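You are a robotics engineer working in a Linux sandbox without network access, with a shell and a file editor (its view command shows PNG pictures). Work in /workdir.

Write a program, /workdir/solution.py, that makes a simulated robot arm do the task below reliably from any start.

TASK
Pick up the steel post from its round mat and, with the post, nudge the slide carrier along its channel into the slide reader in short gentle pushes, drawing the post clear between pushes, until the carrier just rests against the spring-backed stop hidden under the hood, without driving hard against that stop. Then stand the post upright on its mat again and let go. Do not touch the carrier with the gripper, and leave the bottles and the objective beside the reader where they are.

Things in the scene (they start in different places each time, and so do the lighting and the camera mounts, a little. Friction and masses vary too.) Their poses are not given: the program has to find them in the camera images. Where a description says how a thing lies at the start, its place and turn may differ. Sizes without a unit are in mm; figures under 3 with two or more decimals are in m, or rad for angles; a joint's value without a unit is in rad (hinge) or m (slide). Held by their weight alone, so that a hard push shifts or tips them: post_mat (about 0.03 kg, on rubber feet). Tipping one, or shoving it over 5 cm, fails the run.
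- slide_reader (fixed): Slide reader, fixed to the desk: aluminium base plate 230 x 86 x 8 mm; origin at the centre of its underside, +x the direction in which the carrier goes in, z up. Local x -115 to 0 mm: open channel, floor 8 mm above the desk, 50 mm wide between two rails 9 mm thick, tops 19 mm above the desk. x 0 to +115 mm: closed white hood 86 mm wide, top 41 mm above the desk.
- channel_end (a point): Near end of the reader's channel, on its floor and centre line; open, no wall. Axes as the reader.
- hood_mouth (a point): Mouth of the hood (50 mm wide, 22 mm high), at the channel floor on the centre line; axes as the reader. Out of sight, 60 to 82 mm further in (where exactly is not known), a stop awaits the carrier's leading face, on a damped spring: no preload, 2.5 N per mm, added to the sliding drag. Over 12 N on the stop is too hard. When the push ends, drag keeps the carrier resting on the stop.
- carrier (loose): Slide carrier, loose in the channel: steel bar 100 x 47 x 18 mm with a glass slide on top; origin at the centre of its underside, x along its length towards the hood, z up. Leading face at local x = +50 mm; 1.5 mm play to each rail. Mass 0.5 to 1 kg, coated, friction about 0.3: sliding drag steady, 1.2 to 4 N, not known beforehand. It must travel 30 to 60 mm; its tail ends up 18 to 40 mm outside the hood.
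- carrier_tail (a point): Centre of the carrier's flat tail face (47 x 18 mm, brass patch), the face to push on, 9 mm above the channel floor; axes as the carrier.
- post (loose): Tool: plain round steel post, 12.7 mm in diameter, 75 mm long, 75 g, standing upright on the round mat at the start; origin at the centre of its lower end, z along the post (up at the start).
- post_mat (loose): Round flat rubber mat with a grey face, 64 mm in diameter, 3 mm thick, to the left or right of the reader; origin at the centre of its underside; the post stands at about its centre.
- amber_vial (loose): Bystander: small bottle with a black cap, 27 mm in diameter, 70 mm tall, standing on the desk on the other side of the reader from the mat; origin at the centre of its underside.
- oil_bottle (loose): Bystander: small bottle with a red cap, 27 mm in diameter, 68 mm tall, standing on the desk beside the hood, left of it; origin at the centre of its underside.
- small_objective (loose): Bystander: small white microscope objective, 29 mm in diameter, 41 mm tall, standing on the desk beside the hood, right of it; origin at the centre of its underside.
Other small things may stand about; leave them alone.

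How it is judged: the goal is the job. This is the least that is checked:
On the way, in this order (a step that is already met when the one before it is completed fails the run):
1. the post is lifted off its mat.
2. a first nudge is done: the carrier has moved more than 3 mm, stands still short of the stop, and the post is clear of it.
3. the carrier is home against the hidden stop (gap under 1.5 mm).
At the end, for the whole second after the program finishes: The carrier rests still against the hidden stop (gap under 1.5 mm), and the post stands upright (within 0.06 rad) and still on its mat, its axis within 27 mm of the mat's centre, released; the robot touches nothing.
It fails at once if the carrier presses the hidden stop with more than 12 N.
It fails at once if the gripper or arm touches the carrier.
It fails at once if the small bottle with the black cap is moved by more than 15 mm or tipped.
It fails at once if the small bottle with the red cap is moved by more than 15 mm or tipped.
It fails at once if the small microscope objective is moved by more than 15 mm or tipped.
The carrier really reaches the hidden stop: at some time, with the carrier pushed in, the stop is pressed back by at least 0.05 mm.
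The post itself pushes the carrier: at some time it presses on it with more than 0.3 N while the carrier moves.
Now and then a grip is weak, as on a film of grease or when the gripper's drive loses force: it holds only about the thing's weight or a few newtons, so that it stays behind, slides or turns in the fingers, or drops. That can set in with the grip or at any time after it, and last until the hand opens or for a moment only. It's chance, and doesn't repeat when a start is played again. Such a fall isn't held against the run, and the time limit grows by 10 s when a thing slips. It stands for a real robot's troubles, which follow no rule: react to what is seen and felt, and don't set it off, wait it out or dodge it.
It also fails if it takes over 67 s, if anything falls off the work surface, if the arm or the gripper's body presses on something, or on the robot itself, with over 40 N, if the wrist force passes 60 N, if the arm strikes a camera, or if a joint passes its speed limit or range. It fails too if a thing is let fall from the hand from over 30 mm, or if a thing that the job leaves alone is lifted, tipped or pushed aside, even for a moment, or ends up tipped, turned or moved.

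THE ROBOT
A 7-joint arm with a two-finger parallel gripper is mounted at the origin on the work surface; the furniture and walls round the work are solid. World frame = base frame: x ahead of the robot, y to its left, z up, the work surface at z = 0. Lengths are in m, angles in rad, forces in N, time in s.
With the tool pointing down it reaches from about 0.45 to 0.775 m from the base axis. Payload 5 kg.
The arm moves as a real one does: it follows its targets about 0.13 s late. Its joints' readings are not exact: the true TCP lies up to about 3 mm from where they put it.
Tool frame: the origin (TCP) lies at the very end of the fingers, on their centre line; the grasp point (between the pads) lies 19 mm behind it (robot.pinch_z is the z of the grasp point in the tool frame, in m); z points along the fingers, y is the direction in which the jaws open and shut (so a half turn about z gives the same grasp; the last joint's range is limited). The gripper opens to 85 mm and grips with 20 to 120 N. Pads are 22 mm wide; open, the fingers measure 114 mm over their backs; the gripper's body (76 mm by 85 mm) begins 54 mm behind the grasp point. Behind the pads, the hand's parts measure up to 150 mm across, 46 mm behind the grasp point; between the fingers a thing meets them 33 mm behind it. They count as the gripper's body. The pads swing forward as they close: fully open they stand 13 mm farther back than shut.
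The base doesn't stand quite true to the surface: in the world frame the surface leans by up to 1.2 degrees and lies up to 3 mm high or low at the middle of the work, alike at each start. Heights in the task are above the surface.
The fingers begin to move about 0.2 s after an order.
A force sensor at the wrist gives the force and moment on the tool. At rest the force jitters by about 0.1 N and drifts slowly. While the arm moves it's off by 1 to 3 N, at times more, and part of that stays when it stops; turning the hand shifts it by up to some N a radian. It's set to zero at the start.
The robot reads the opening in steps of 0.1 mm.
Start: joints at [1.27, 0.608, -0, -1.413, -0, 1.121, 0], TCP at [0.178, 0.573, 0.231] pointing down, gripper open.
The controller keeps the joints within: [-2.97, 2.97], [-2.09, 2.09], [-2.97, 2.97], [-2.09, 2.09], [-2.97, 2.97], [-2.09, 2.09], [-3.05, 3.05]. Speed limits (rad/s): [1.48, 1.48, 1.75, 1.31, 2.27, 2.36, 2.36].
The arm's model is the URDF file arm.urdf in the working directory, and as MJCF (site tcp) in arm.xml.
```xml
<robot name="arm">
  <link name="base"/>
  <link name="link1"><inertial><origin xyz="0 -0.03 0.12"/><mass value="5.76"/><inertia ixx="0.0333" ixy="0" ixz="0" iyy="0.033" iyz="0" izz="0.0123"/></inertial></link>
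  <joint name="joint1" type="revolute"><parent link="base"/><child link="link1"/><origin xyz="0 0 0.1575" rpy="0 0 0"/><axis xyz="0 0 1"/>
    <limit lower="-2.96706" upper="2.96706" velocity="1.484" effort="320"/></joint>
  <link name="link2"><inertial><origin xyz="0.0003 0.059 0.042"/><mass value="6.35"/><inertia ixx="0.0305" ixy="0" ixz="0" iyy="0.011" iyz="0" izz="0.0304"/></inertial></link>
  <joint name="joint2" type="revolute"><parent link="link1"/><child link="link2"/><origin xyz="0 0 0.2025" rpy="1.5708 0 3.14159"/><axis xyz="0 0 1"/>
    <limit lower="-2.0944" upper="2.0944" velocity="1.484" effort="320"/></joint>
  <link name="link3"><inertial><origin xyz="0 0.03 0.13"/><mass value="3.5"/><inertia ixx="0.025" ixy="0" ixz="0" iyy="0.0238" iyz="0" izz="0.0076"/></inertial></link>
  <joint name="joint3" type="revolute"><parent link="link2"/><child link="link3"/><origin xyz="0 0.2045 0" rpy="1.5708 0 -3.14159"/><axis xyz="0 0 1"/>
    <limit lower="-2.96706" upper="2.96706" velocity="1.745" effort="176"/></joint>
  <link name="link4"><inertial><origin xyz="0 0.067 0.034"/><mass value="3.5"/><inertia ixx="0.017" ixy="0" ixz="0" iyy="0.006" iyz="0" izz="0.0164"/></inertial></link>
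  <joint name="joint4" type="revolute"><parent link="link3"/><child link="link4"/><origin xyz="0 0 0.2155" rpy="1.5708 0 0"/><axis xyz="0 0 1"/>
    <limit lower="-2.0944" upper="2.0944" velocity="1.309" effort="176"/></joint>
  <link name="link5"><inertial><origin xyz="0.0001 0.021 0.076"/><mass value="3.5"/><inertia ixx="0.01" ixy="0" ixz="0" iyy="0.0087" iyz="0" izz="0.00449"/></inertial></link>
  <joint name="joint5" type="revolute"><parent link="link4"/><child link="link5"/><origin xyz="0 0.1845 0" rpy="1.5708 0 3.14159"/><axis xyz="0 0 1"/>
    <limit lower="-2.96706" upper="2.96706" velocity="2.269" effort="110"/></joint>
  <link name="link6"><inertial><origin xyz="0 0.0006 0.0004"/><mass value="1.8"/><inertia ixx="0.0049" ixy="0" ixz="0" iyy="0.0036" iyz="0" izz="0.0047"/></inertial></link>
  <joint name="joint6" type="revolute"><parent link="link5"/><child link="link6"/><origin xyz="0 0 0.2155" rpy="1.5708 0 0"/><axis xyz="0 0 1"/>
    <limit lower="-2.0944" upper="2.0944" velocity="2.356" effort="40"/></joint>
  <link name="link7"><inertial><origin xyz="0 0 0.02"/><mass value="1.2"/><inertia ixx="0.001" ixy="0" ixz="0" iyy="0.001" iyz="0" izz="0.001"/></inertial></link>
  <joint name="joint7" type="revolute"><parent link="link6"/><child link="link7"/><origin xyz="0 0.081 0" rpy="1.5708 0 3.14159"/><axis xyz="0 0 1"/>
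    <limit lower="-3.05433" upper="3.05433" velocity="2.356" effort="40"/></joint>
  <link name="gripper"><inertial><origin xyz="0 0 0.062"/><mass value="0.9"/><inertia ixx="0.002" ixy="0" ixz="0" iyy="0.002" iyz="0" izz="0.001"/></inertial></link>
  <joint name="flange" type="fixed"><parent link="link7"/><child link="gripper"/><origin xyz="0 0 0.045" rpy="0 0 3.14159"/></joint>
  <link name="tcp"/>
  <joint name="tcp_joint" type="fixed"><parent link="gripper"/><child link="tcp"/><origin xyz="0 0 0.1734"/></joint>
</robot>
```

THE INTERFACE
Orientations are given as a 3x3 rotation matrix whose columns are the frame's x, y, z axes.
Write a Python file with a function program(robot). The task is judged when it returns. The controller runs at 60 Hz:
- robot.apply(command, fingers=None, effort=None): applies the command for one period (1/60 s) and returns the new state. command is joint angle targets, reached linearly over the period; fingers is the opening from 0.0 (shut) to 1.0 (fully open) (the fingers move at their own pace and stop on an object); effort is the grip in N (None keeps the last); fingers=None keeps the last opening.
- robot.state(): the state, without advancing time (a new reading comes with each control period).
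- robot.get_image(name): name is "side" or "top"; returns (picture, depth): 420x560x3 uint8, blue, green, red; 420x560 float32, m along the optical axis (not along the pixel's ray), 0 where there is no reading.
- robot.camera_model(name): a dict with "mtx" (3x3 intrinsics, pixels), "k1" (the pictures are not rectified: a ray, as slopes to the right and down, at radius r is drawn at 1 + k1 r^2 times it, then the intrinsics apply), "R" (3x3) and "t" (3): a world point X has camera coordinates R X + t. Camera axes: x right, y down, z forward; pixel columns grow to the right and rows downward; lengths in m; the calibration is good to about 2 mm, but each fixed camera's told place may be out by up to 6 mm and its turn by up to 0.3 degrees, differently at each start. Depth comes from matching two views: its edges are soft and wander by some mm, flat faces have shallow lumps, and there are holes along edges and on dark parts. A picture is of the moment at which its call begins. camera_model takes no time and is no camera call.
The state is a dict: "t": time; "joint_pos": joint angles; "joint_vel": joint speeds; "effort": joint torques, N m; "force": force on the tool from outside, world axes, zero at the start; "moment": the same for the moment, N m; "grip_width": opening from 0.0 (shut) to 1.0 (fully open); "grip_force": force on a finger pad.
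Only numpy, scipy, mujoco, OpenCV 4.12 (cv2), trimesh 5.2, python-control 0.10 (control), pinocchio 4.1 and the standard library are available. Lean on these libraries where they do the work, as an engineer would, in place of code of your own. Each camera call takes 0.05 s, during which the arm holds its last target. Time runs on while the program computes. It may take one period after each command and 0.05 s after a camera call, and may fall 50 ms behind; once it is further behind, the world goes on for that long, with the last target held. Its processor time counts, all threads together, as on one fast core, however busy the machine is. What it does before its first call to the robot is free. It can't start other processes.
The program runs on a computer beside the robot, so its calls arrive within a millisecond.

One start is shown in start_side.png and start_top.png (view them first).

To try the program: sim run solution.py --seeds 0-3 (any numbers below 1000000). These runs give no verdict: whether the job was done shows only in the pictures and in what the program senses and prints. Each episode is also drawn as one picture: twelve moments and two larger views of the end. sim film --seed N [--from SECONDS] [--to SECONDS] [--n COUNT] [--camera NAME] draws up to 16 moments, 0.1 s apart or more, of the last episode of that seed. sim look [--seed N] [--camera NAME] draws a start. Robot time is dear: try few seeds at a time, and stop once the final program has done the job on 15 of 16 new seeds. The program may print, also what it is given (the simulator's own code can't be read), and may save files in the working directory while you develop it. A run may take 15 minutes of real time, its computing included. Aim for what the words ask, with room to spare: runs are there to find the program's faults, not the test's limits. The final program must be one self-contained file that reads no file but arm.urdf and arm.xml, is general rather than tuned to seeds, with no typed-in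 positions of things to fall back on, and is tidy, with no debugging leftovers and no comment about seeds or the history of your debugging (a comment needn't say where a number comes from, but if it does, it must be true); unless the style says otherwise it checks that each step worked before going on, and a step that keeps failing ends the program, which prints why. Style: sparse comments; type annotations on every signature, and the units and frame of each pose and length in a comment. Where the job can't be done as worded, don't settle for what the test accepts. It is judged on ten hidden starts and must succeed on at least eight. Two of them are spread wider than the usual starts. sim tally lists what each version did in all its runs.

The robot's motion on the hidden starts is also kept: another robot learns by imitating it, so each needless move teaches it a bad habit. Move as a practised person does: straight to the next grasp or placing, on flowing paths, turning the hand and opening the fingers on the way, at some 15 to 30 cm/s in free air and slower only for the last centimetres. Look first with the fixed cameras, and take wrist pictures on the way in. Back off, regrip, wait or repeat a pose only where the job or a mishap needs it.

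View /workdir/start_side.png

View /workdir/start_top.png

```bash
cd /workdir; ls -la; cat arm.xml; sim --help; sim run --help; sim look --help; sim film --help; nproc
```

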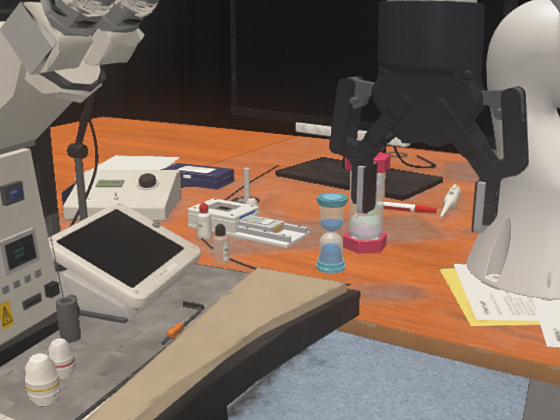

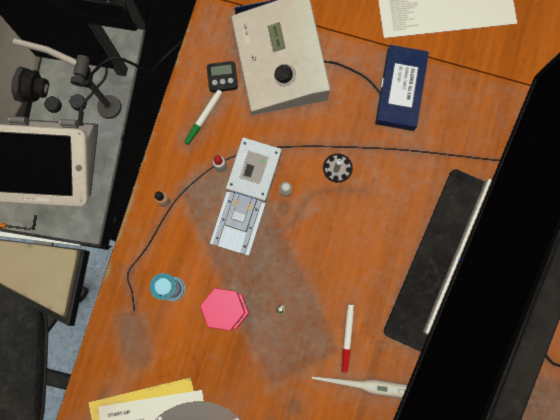

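```text
total 648
drwxr-xr-x  3 agent agent   4096 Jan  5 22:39 .
drwxr-xr-x 23 root  root    4096 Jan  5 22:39 ..
-rw-r--r--  1 agent agent   3293 Jan  1  1970 arm.urdf
-rw-r--r--  1 agent agent   2247 Jan  1  1970 arm.xml
drwxr-xr-x  2 agent agent   4096 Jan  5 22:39 pics
-rw-r--r--  1 agent agent 326173 Jan  1  1970 start_side.png
-rw-r--r--  1 agent agent 313061 Jan  1  1970 start_top.png
<mujoco model="arm">
  <compiler angle="radian" eulerseq="XYZ"/>
  <worldbody>
    <body name="link1" pos="0 0 0.1575" euler="0 0 0">
      <joint name="joint1" axis="0 0 1" range="-2.96706 2.96706" armature="6.59"/>
      <inertial pos="0 -0.03 0.12" mass="5.76" fullinertia="0.0333 0.033 0.0123 0 0 0"/>
      <body name="link2" pos="0 0 0.2025" euler="1.5708 0 3.14159">
        <joint name="joint2" axis="0 0 1" range="-2.0944 2.0944" armature="6.58"/>
        <inertial pos="0.0003 0.059 0.042" mass="6.35" fullinertia="0.0305 0.011 0.0304 0 0 0"/>
        <body name="link3" pos="0 0.2045 0" euler="1.5708 0 -3.14159">
          <joint name="joint3" axis="0 0 1" range="-2.96706 2.96706" armature="3.12"/>
          <inertial pos="0 0.03 0.13" mass="3.5" fullinertia="0.025 0.0238 0.0076 0 0 0"/>
          <body name="link4" pos="0 0 0.2155" euler="1.5708 0 0">
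            <joint name="joint4" axis="0 0 1" range="-2.0944 2.0944" armature="3.12"/>
            <inertial pos="0 0.067 0.034" mass="3.5" fullinertia="0.017 0.006 0.0164 0 0 0"/>
            <body name="link5" pos="0 0.1845 0" euler="1.5708 0 3.14159">
              <joint name="joint5" axis="0 0 1" range="-2.96706 2.96706" armature="1.76"/>
              <inertial pos="0.0001 0.021 0.076" mass="3.5" fullinertia="0.01 0.0087 0.00449 0 0 0"/>
              <body name="link6" pos="0 0 0.2155" euler="1.5708 0 0">
                <joint name="joint6" axis="0 0 1" range="-2.0944 2.0944" armature="0.512"/>
                <inertial pos="0 0.0006 0.0004" mass="1.8" fullinertia="0.0049 0.0036 0.0047 0 0 0"/>
                <body name="link7" pos="0 0.081 0" euler="1.5708 0 3.14159">
                  <joint name="joint7" axis="0 0 1" range="-3.05433 3.05433" armature="0.504"/>
                  <inertial pos="0 0 0.02" mass="1.2" fullinertia="0.001 0.001 0.001 0 0 0"/>
                  <body name="gripper" pos="0 0 0.045" euler="0 0 3.14159">
                    <inertial pos="0 0 0.062" mass="0.9" diaginertia="0.002 0.002 0.001"/>
                    <site name="tcp" pos="0 0 0.1734"/>
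                  </body>
                </body>
              </body>
            </body>
          </body>
        </body>
      </body>
    </body>
  </worldbody>
</mujoco>usage: sim [-h] {run,look,film,tally} ...

positional arguments:
  {run,look,film,tally}

options:
  -h, --help            show this help message and exit
usage: sim run [-h] [--seeds SEEDS] [--film] program

positional arguments:
  program

options:
  -h, --help     show this help message and exit
  --seeds SEEDS
  --film
usage: sim look [-h] [--seed SEED] [--camera CAMERA]

options:
  -h, --help       show this help message and exit
  --seed SEED
  --camera CAMERA
usage: sim film [-h] [--seed SEED] [--from START] [--to STOP] [--n N]
                [--camera CAMERA]

options:
  -h, --help       show this help message and exit
  --seed SEED
  --from START
  --to STOP
  --n N
  --camera CAMERA
4
```

```bash
cd /workdir; mkdir -p data; cat > cap.py <<'E'
import numpy as np, pickle, os, time
def program(robot):
    d={'state':robot.state(),'pz':robot.pinch_z}
    for n in ('top','side'):
        d[n]=[robot.get_image(n) for _ in range(3)]
        d[n+'_m']=robot.camera_model(n)
    k=abs(hash(d['top_m']['t'].tobytes() if hasattr(d['top_m']['t'],'tobytes') else str(d['top_m']['t'])))%10**8
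    pickle.dump(d,open(f'data/c_{k}.pkl','wb'))
    print('KEY',k,d['top_m'],d['side_m'],d['state'],d['pz'],[a for a in dir(robot) if a[0]!='_'])
E
time sim run cap.py --seeds 0-3; ls data pics
```

```text
seed 0: ran (1.6 s)
  peaks (forces smoothed over 0.04 s; joint_speed as a share of its limit): {'wrist_N': 0.05, 'joint_speed': 0.0}
  printed:
    KEY 191729 {'mtx': array([[658.44770291,   0.        , 284.55036029],
           [  0.        , 658.44770291, 211.5343121 ],
           [  0.        ,   0.        ,   1.        ]]), 'k1': 0.0006461050264230408, 'R': array([[ 0.0026135 , -0.99973678,  0.0227936 ],
           [-0.98538815, -0.00645652, -0.17020135],
           [ 0.17030371, -0.02201572, -0.98514565]]), 't': array([-0.15126688,  0.5241593 ,  1.26684617])} {'mtx': array([[640.94329395,   0.        , 272.69415835],
           [  0.        , 640.94329395, 207.39622945],
           [  0.        ,   0.        ,   1.        ]]), 'k1': -0.17548794954656544, 'R': array([[-0.95528712, -0.29558854, -0.00734407],
           [-0.0636405 ,  0.22980315, -0.97115416],
           [ 0.28874973, -0.92726368, -0.23833939]]), 't': array([0.43182608, 0.11578987, 1.03636676])} {'t': 0.0, 'joint_pos': array([ 1.26999033e+00,  6.07794783e-01,  1.85543404e-05, -1.41319606e+00,
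           -4.45588757e-08,  1.12057396e+00,  1.82671860e-05]), 'joint_vel': array([-1.51240151e-03, -5.72187095e-04, -1.21929511e-03, -4.64758421e-05,
            6.83135292e-04,  2.02098459e-03,  2.75225451e-04]), 'effort': array([ 2.88409776e-01, -5.76224302e+01, -3.37592398e-01,  2.41816894e+01,
           -6.29586387e-01, -6.09583105e-02,  1.00062631e-02]), 'force': array([0., 0., 0.]), 'moment': array([-0.0036084 , -0.00233405, -0.00542761]), 'grip_force': 0.0, 'grip_width': 1.0005386416861828} -0.0187 ['Unreachable', 'apply', 'camera_model', 'get_image', 'pinch_z', 'state']
seed 1: ran (1.6 s)
  peaks (forces smoothed over 0.04 s; joint_speed as a share of its limit): {'wrist_N': 0.05, 'joint_speed': 0.0}
  printed:
    KEY 1248437 {'mtx': array([[658.44770291,   0.        , 284.55036029],
           [  0.        , 658.44770291, 211.5343121 ],
           [  0.        ,   0.        ,   1.        ]]), 'k1': 0.0006461050264230408, 'R': array([[-0.01910187, -0.99951947,  0.02441204],
           [-0.9890927 ,  0.01532464, -0.14649503],
           [ 0.14605053, -0.0269441 , -0.98891014]]), 't': array([-0.15754665,  0.4954202 ,  1.27413285])} {'mtx': array([[640.94329395,   0.        , 272.69415835],
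           [  0.        , 640.94329395, 207.39622945],
           [  0.        ,   0.        ,   1.        ]]), 'k1': -0.17548794954656544, 'R': array([[-0.96033716, -0.27883902, -0.0011551 ],
           [-0.0712629 ,  0.24943413, -0.96576613],
           [ 0.26958141, -0.92737879, -0.25941174]]), 't': array([0.43085925, 0.11608671, 1.05275408])} {'t': 0.0, 'joint_pos': array([ 1.27000207e+00,  6.07805544e-01,  2.17856061e-06, -1.41320775e+00,
            3.27251664e-06,  1.12060502e+00, -4.94246795e-06]), 'joint_vel': array([-1.28595341e-03,  2.90998861e-06,  1.73516010e-03,  1.29317998e-03,
            8.77519863e-04,  8.45542188e-04,  7.18878545e-04]), 'effort': array([ 2.89871389e-01, -5.76115544e+01, -3.32364012e-01,  2.41946358e+01,
           -6.19898377e-01, -5.67812474e-02,  9.83597757e-03]), 'force': array([0., 0., 0.]), 'moment': array([ 0.00535602, -0.01225432,  0.00362557]), 'grip_force': 0.0, 'grip_width': 1.0005386416861828} -0.0187 ['Unreachable', 'apply', 'camera_model', 'get_image', 'pinch_z', 'state']
seed 2: ran (1.6 s)
  peaks (forces smoothed over 0.04 s; joint_speed as a share of its limit): {'wrist_N': 0.05, 'joint_speed': 0.0}
  printed:
    KEY 15461185 {'mtx': array([[658.44770291,   0.        , 284.55036029],
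           [  0.        , 658.44770291, 211.5343121 ],
           [  0.        ,   0.        ,   1.        ]]), 'k1': 0.0006461050264230408, 'R': array([[-0.02906964, -0.99949475,  0.01285266],
           [-0.98571305,  0.02652994, -0.16633083],
           [ 0.16590581, -0.01750422, -0.98598624]]), 't': array([-0.14679346,  0.51388406,  1.29625966])} {'mtx': array([[640.94329395,   0.        , 272.69415835],
           [  0.        , 640.94329395, 207.39622945],
           [  0.        ,   0.        ,   1.        ]]), 'k1': -0.17548794954656544, 'R': array([[-0.95430014, -0.29832104, -0.01777091],
           [-0.05800872,  0.24324151, -0.9682296 ],
           [ 0.29316588, -0.92295077, -0.24943063]]), 't': array([0.46045034, 0.11870295, 1.03347343])} {'t': 0.0, 'joint_pos': array([ 1.27001787e+00,  6.07805946e-01,  9.73077854e-06, -1.41319716e+00,
           -9.50290131e-06,  1.12061444e+00,  2.88311967e-06]), 'joint_vel': array([ 1.00148214e-03,  6.20765566e-04,  9.91215028e-04, -1.17542267e-03,
            6.86355476e-04,  5.53968038e-05,  2.40195085e-04]), 'effort': array([ 2.88213573e-01, -5.76215372e+01, -3.48618732e-01,  2.41815708e+01,
           -6.26606850e-01, -6.02201865e-02, -1.75761703e-03]), 'force': array([0., 0., 0.]), 'moment': array([ 0.00134889,  0.00703727, -0.00383276]), 'grip_force': 0.0, 'grip_width': 1.0005386416861828} -0.0187 ['Unreachable', 'apply', 'camera_model', 'get_image', 'pinch_z', 'state']
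seed 3: ran (1.6 s)
  peaks (forces smoothed over 0.04 s; joint_speed as a share of its limit): {'wrist_N': 0.05, 'joint_speed': 0.0}
  printed:
    KEY 73884453 {'mtx': array([[658.44770291,   0.        , 284.55036029],
           [  0.        , 658.44770291, 211.5343121 ],
           [  0.        ,   0.        ,   1.        ]]), 'k1': 0.0006461050264230408, 'R': array([[-0.01236151, -0.99979745,  0.01588213],
           [-0.98811967,  0.00978071, -0.15337487],
           [ 0.15318847, -0.01758939, -0.98804044]]), 't': array([-0.15603183,  0.50886816,  1.29533419])} {'mtx': array([[640.94329395,   0.        , 272.69415835],
           [  0.        , 640.94329395, 207.39622945],
           [  0.        ,   0.        ,   1.        ]]), 'k1': -0.17548794954656544, 'R': array([[-0.9470916 , -0.31908313,  0.03469098],
           [-0.11311532,  0.23067353, -0.96643398],
           [ 0.30037049, -0.91922559, -0.25456216]]), 't': array([0.438967  , 0.13412023, 1.03421927])} {'t': 0.0, 'joint_pos': array([ 1.27000648e+00,  6.07803833e-01, -1.99743174e-06, -1.41319849e+00,
            1.90765022e-05,  1.12059883e+00,  6.58582335e-06]), 'joint_vel': array([ 1.93156676e-04,  9.26391748e-04, -2.42404849e-04, -8.14869817e-04,
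           -6.38898666e-05, -1.27212604e-03,  3.82513219e-05]), 'effort': array([ 2.99255329e-01, -5.76168928e+01, -3.42940605e-01,  2.41716384e+01,
           -6.26889601e-01, -5.39076084e-02,  1.21058002e-02]), 'force': array([0., 0., 0.]), 'moment': array([-0.00356466, -0.00495552, -0.00757786]), 'grip_force': 0.0, 'grip_width': 1.0005386416861828} -0.0187 ['Unreachable', 'apply', 'camera_model', 'get_image', 'pinch_z', 'state']
4 run
data:
c_1248437.pkl
c_15461185.pkl
c_191729.pkl
c_73884453.pkl

pics:

real	0m8.892s
user	0m0.030s
sys	0m0.018s
```

```bash
cd /workdir; mv data/c_191729.pkl data/s0.pkl; mv data/c_1248437.pkl data/s1.pkl; mv data/c_15461185.pkl data/s2.pkl; mv data/c_73884453.pkl data/s3.pkl
sed -i "s/print('KEY',k,.*/print('KEY',k)/" cap.py
sim run cap.py --seeds 4-11 > o.txt; awk '/^seed/{s=$2;sub(":","",s)} /KEY/{print "mv data/c_"$2".pkl data/s"s".pkl"}' o.txt | sh; ls data
cat > v.py <<'E'
import pickle,cv2,numpy as np
D=[pickle.load(open(f'data/s{i}.pkl','rb')) for i in range(12)]
for n in('top','side'):
    cv2.imwrite(f'm_{n}.png',np.vstack([np.hstack([D[r*3+c][n][0][0] for c in range(3)]) for r in range(4)]))
E
python3 v.py
```

View /workdir/m_top.png

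View /workdir/m_side.png

```text
s0.pkl
s1.pkl
s10.pkl
s11.pkl
s2.pkl
s3.pkl
s4.pkl
s5.pkl
s6.pkl
s7.pkl
s8.pkl
s9.pkl
```

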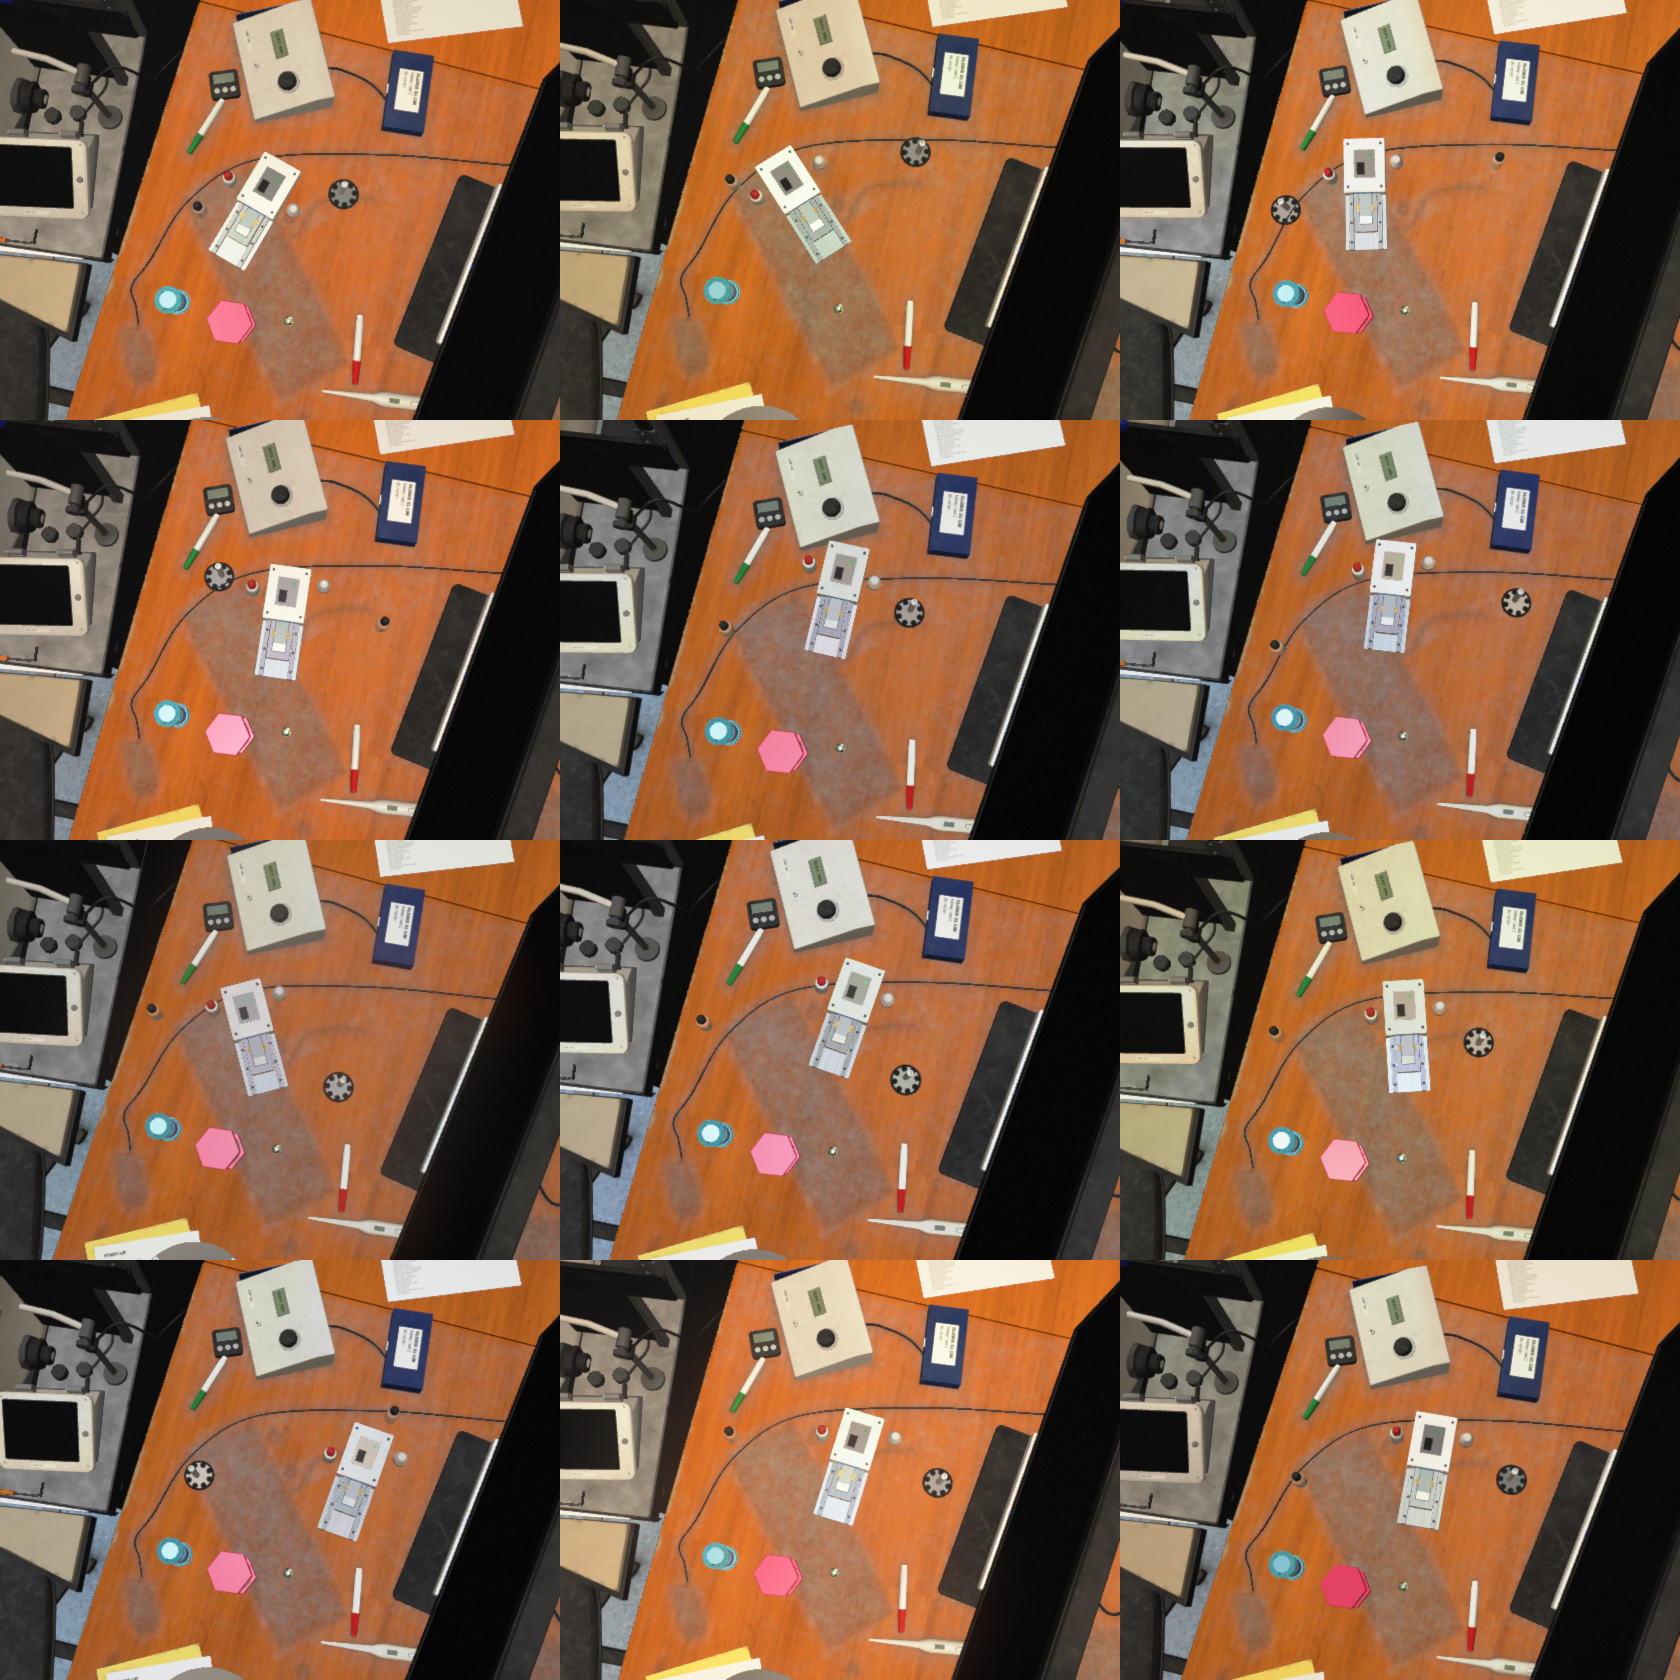

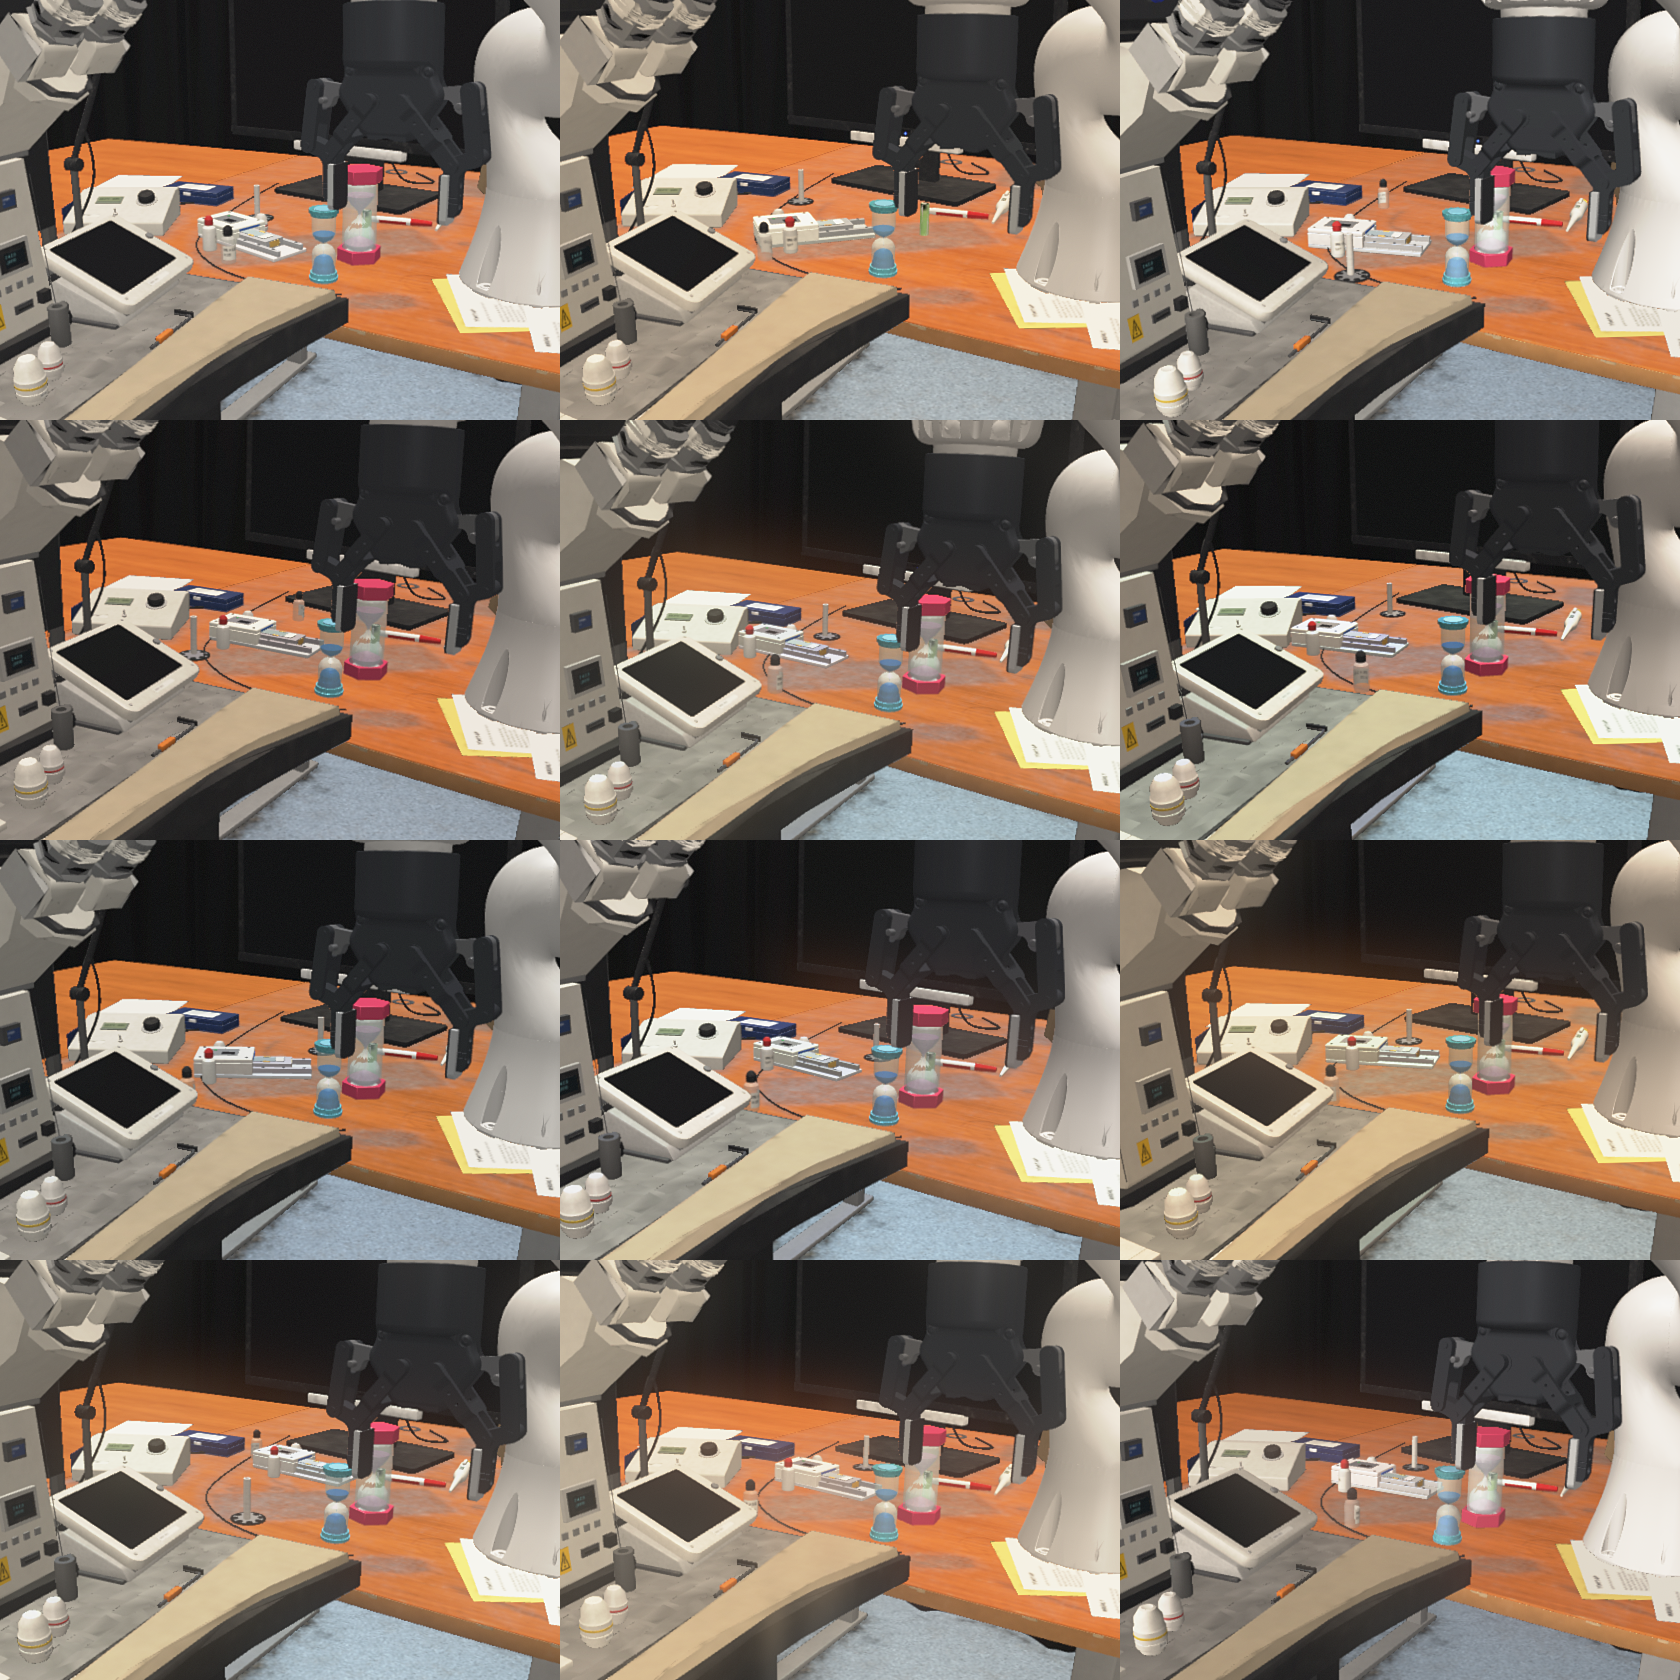

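```bash
cd /workdir; cat > v2.py <<'E'
import pickle,cv2,numpy as np
np.set_printoptions(precision=4,suppress=True)
D=[pickle.load(open(f'data/s{i}.pkl','rb')) for i in range(12)]
def cloud(m,d):
    v,u=np.mgrid[:420,:560];K=m['mtx']
    xd=np.stack([(u-K[0,2])/K[0,0],(v-K[1,2])/K[1,1]],-1);x=xd.copy()
    for _ in range(8): x=xd/(1+m['k1']*(x**2).sum(-1,keepdims=True))
    return (np.dstack([x,np.ones((420,560))])*d[...,None]-m['t'])@m['R']
rows=[]
for i,d in enumerate(D):
  for n in('top','side'):
    im,dp=d[n][0];P=cloud(d[n+'_m'],dp)
    hsv=cv2.cvtColor(im,cv2.COLOR_BGR2HSV)
    k=(dp>0)&(abs(P[...,2])<.03)&(P[...,0]>.25)&(P[...,0]<.85)&(abs(P[...,1]+.1)<.35)&(hsv[...,1]>100)
    Q=P[k]
    for t in(.01,.005,.003):
        A=np.c_[Q[:,:2]-[.6,-.1],np.ones(len(Q))];c=np.linalg.lstsq(A,Q[:,2],rcond=None)[0];r=Q[:,2]-A@c;s=r.std();Q=Q[abs(r)<t]
    print(i,n,c,s.round(4),-d[n+'_m']['R'].T@d[n+'_m']['t'], np.std((d[n][0][1]-d[n][1][1])[k&(d[n][1][1]>0)]))
    if n=='top' and i<4:
        h=P[...,2]-(P[...,0]-.6)*c[0]-(P[...,1]+.1)*c[1]-c[2]
        v=cv2.applyColorMap(np.clip((h+.01)/.09*255,0,255).astype('u1'),cv2.COLORMAP_TURBO);v[dp==0]=0
        if i==0:
            w=cv2.applyColorMap(np.clip((h+.01)/.5*255,0,255).astype('u1'),cv2.COLORMAP_TURBO);w[dp==0]=0;cv2.imwrite('h.png',cv2.resize(w,None,fx=2,fy=2))
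        rows.append(cv2.resize(np.hstack([im[125:275,140:380],v[125:275,140:380]]),None,fx=3.5,fy=3.5,interpolation=cv2.INTER_CUBIC))
cv2.imwrite('o.png',np.vstack(rows))
E
python3 v2.py
```

View /workdir/o.png

View /workdir/h.png

```text
0 top [-0.0022 -0.0201  0.002 ] 0.0025 [ 0.3011 -0.12    1.3407] 0.00458921
0 side [-0.0109 -0.023  -0.0102] 0.0023 [0.1206 1.062  0.3626] 0.0076013883
1 top [ 0.0002 -0.0174 -0.0024] 0.0025 [ 0.3009 -0.1307  1.3364] 0.0045775473
1 side [ 0.0003 -0.0206 -0.0009] 0.0022 [0.1382 1.0675 0.3857] 0.007859905
2 top [ 0.0009 -0.0192  0.0037] 0.0026 [ 0.2872 -0.1377  1.3655] 0.0047081346
2 side [ 0.0013 -0.0228 -0.0073] 0.0025 [0.1433 1.0623 0.3809] 0.009481126
3 top [-0.0008 -0.0255 -0.0059] 0.0025 [ 0.3025 -0.1382  1.3604] 0.004822164
3 side [ 0.0055 -0.025   0.0097] 0.0022 [0.1203 1.0598 0.3777] 0.008002865
4 top [-0.0017 -0.0195 -0.0087] 0.0025 [ 0.3028 -0.1316  1.333 ] 0.0047040144
4 side [-0.007  -0.0271 -0.0063] 0.0021 [0.1282 1.0688 0.3868] 0.0076839146
5 top [-0.0007 -0.0202 -0.0028] 0.0025 [ 0.2762 -0.1314  1.3644] 0.004805524
5 side [ 0.0035 -0.0153  0.0004] 0.0022 [0.1502 1.0578 0.3708] 0.007689926
6 top [ 0.0028 -0.0211  0.0045] 0.0025 [ 0.2841 -0.1494  1.362 ] 0.0047778804
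6 side [ 0.0016 -0.0223  0.0047] 0.0023 [0.1233 1.0567 0.3881] 0.007727836
7 top [ 0.0033 -0.0224  0.0083] 0.0025 [ 0.3016 -0.1206  1.3318] 0.004542538
7 side [ 0.0017 -0.0208  0.0005] 0.0021 [0.122  1.0426 0.3566] 0.007520315
8 top [-0.0019 -0.0211  0.0023] 0.0025 [ 0.2765 -0.1249  1.3554] 0.0047810017
8 side [-0.0013 -0.0252  0.0036] 0.0022 [0.1483 1.0714 0.3786] 0.008018814
9 top [ 0.0005 -0.0231  0.0054] 0.0025 [ 0.273  -0.1364  1.3627] 0.0048435708
9 side [-0.0072 -0.0254 -0.0101] 0.0021 [0.1384 1.0429 0.3709] 0.0077638146
10 top [-0.0015 -0.017  -0.0026] 0.0026 [ 0.2902 -0.1354  1.3669] 0.004788118
10 side [-0.003  -0.021  -0.0031] 0.0024 [0.1352 1.0823 0.362 ] 0.008018193
11 top [-0.0038 -0.0201 -0.0076] 0.0025 [ 0.2784 -0.1339  1.3344] 0.0048218556
11 side [-0.001  -0.0234  0.0043] 0.0024 [0.1259 1.0594 0.3677] 0.008488607
```

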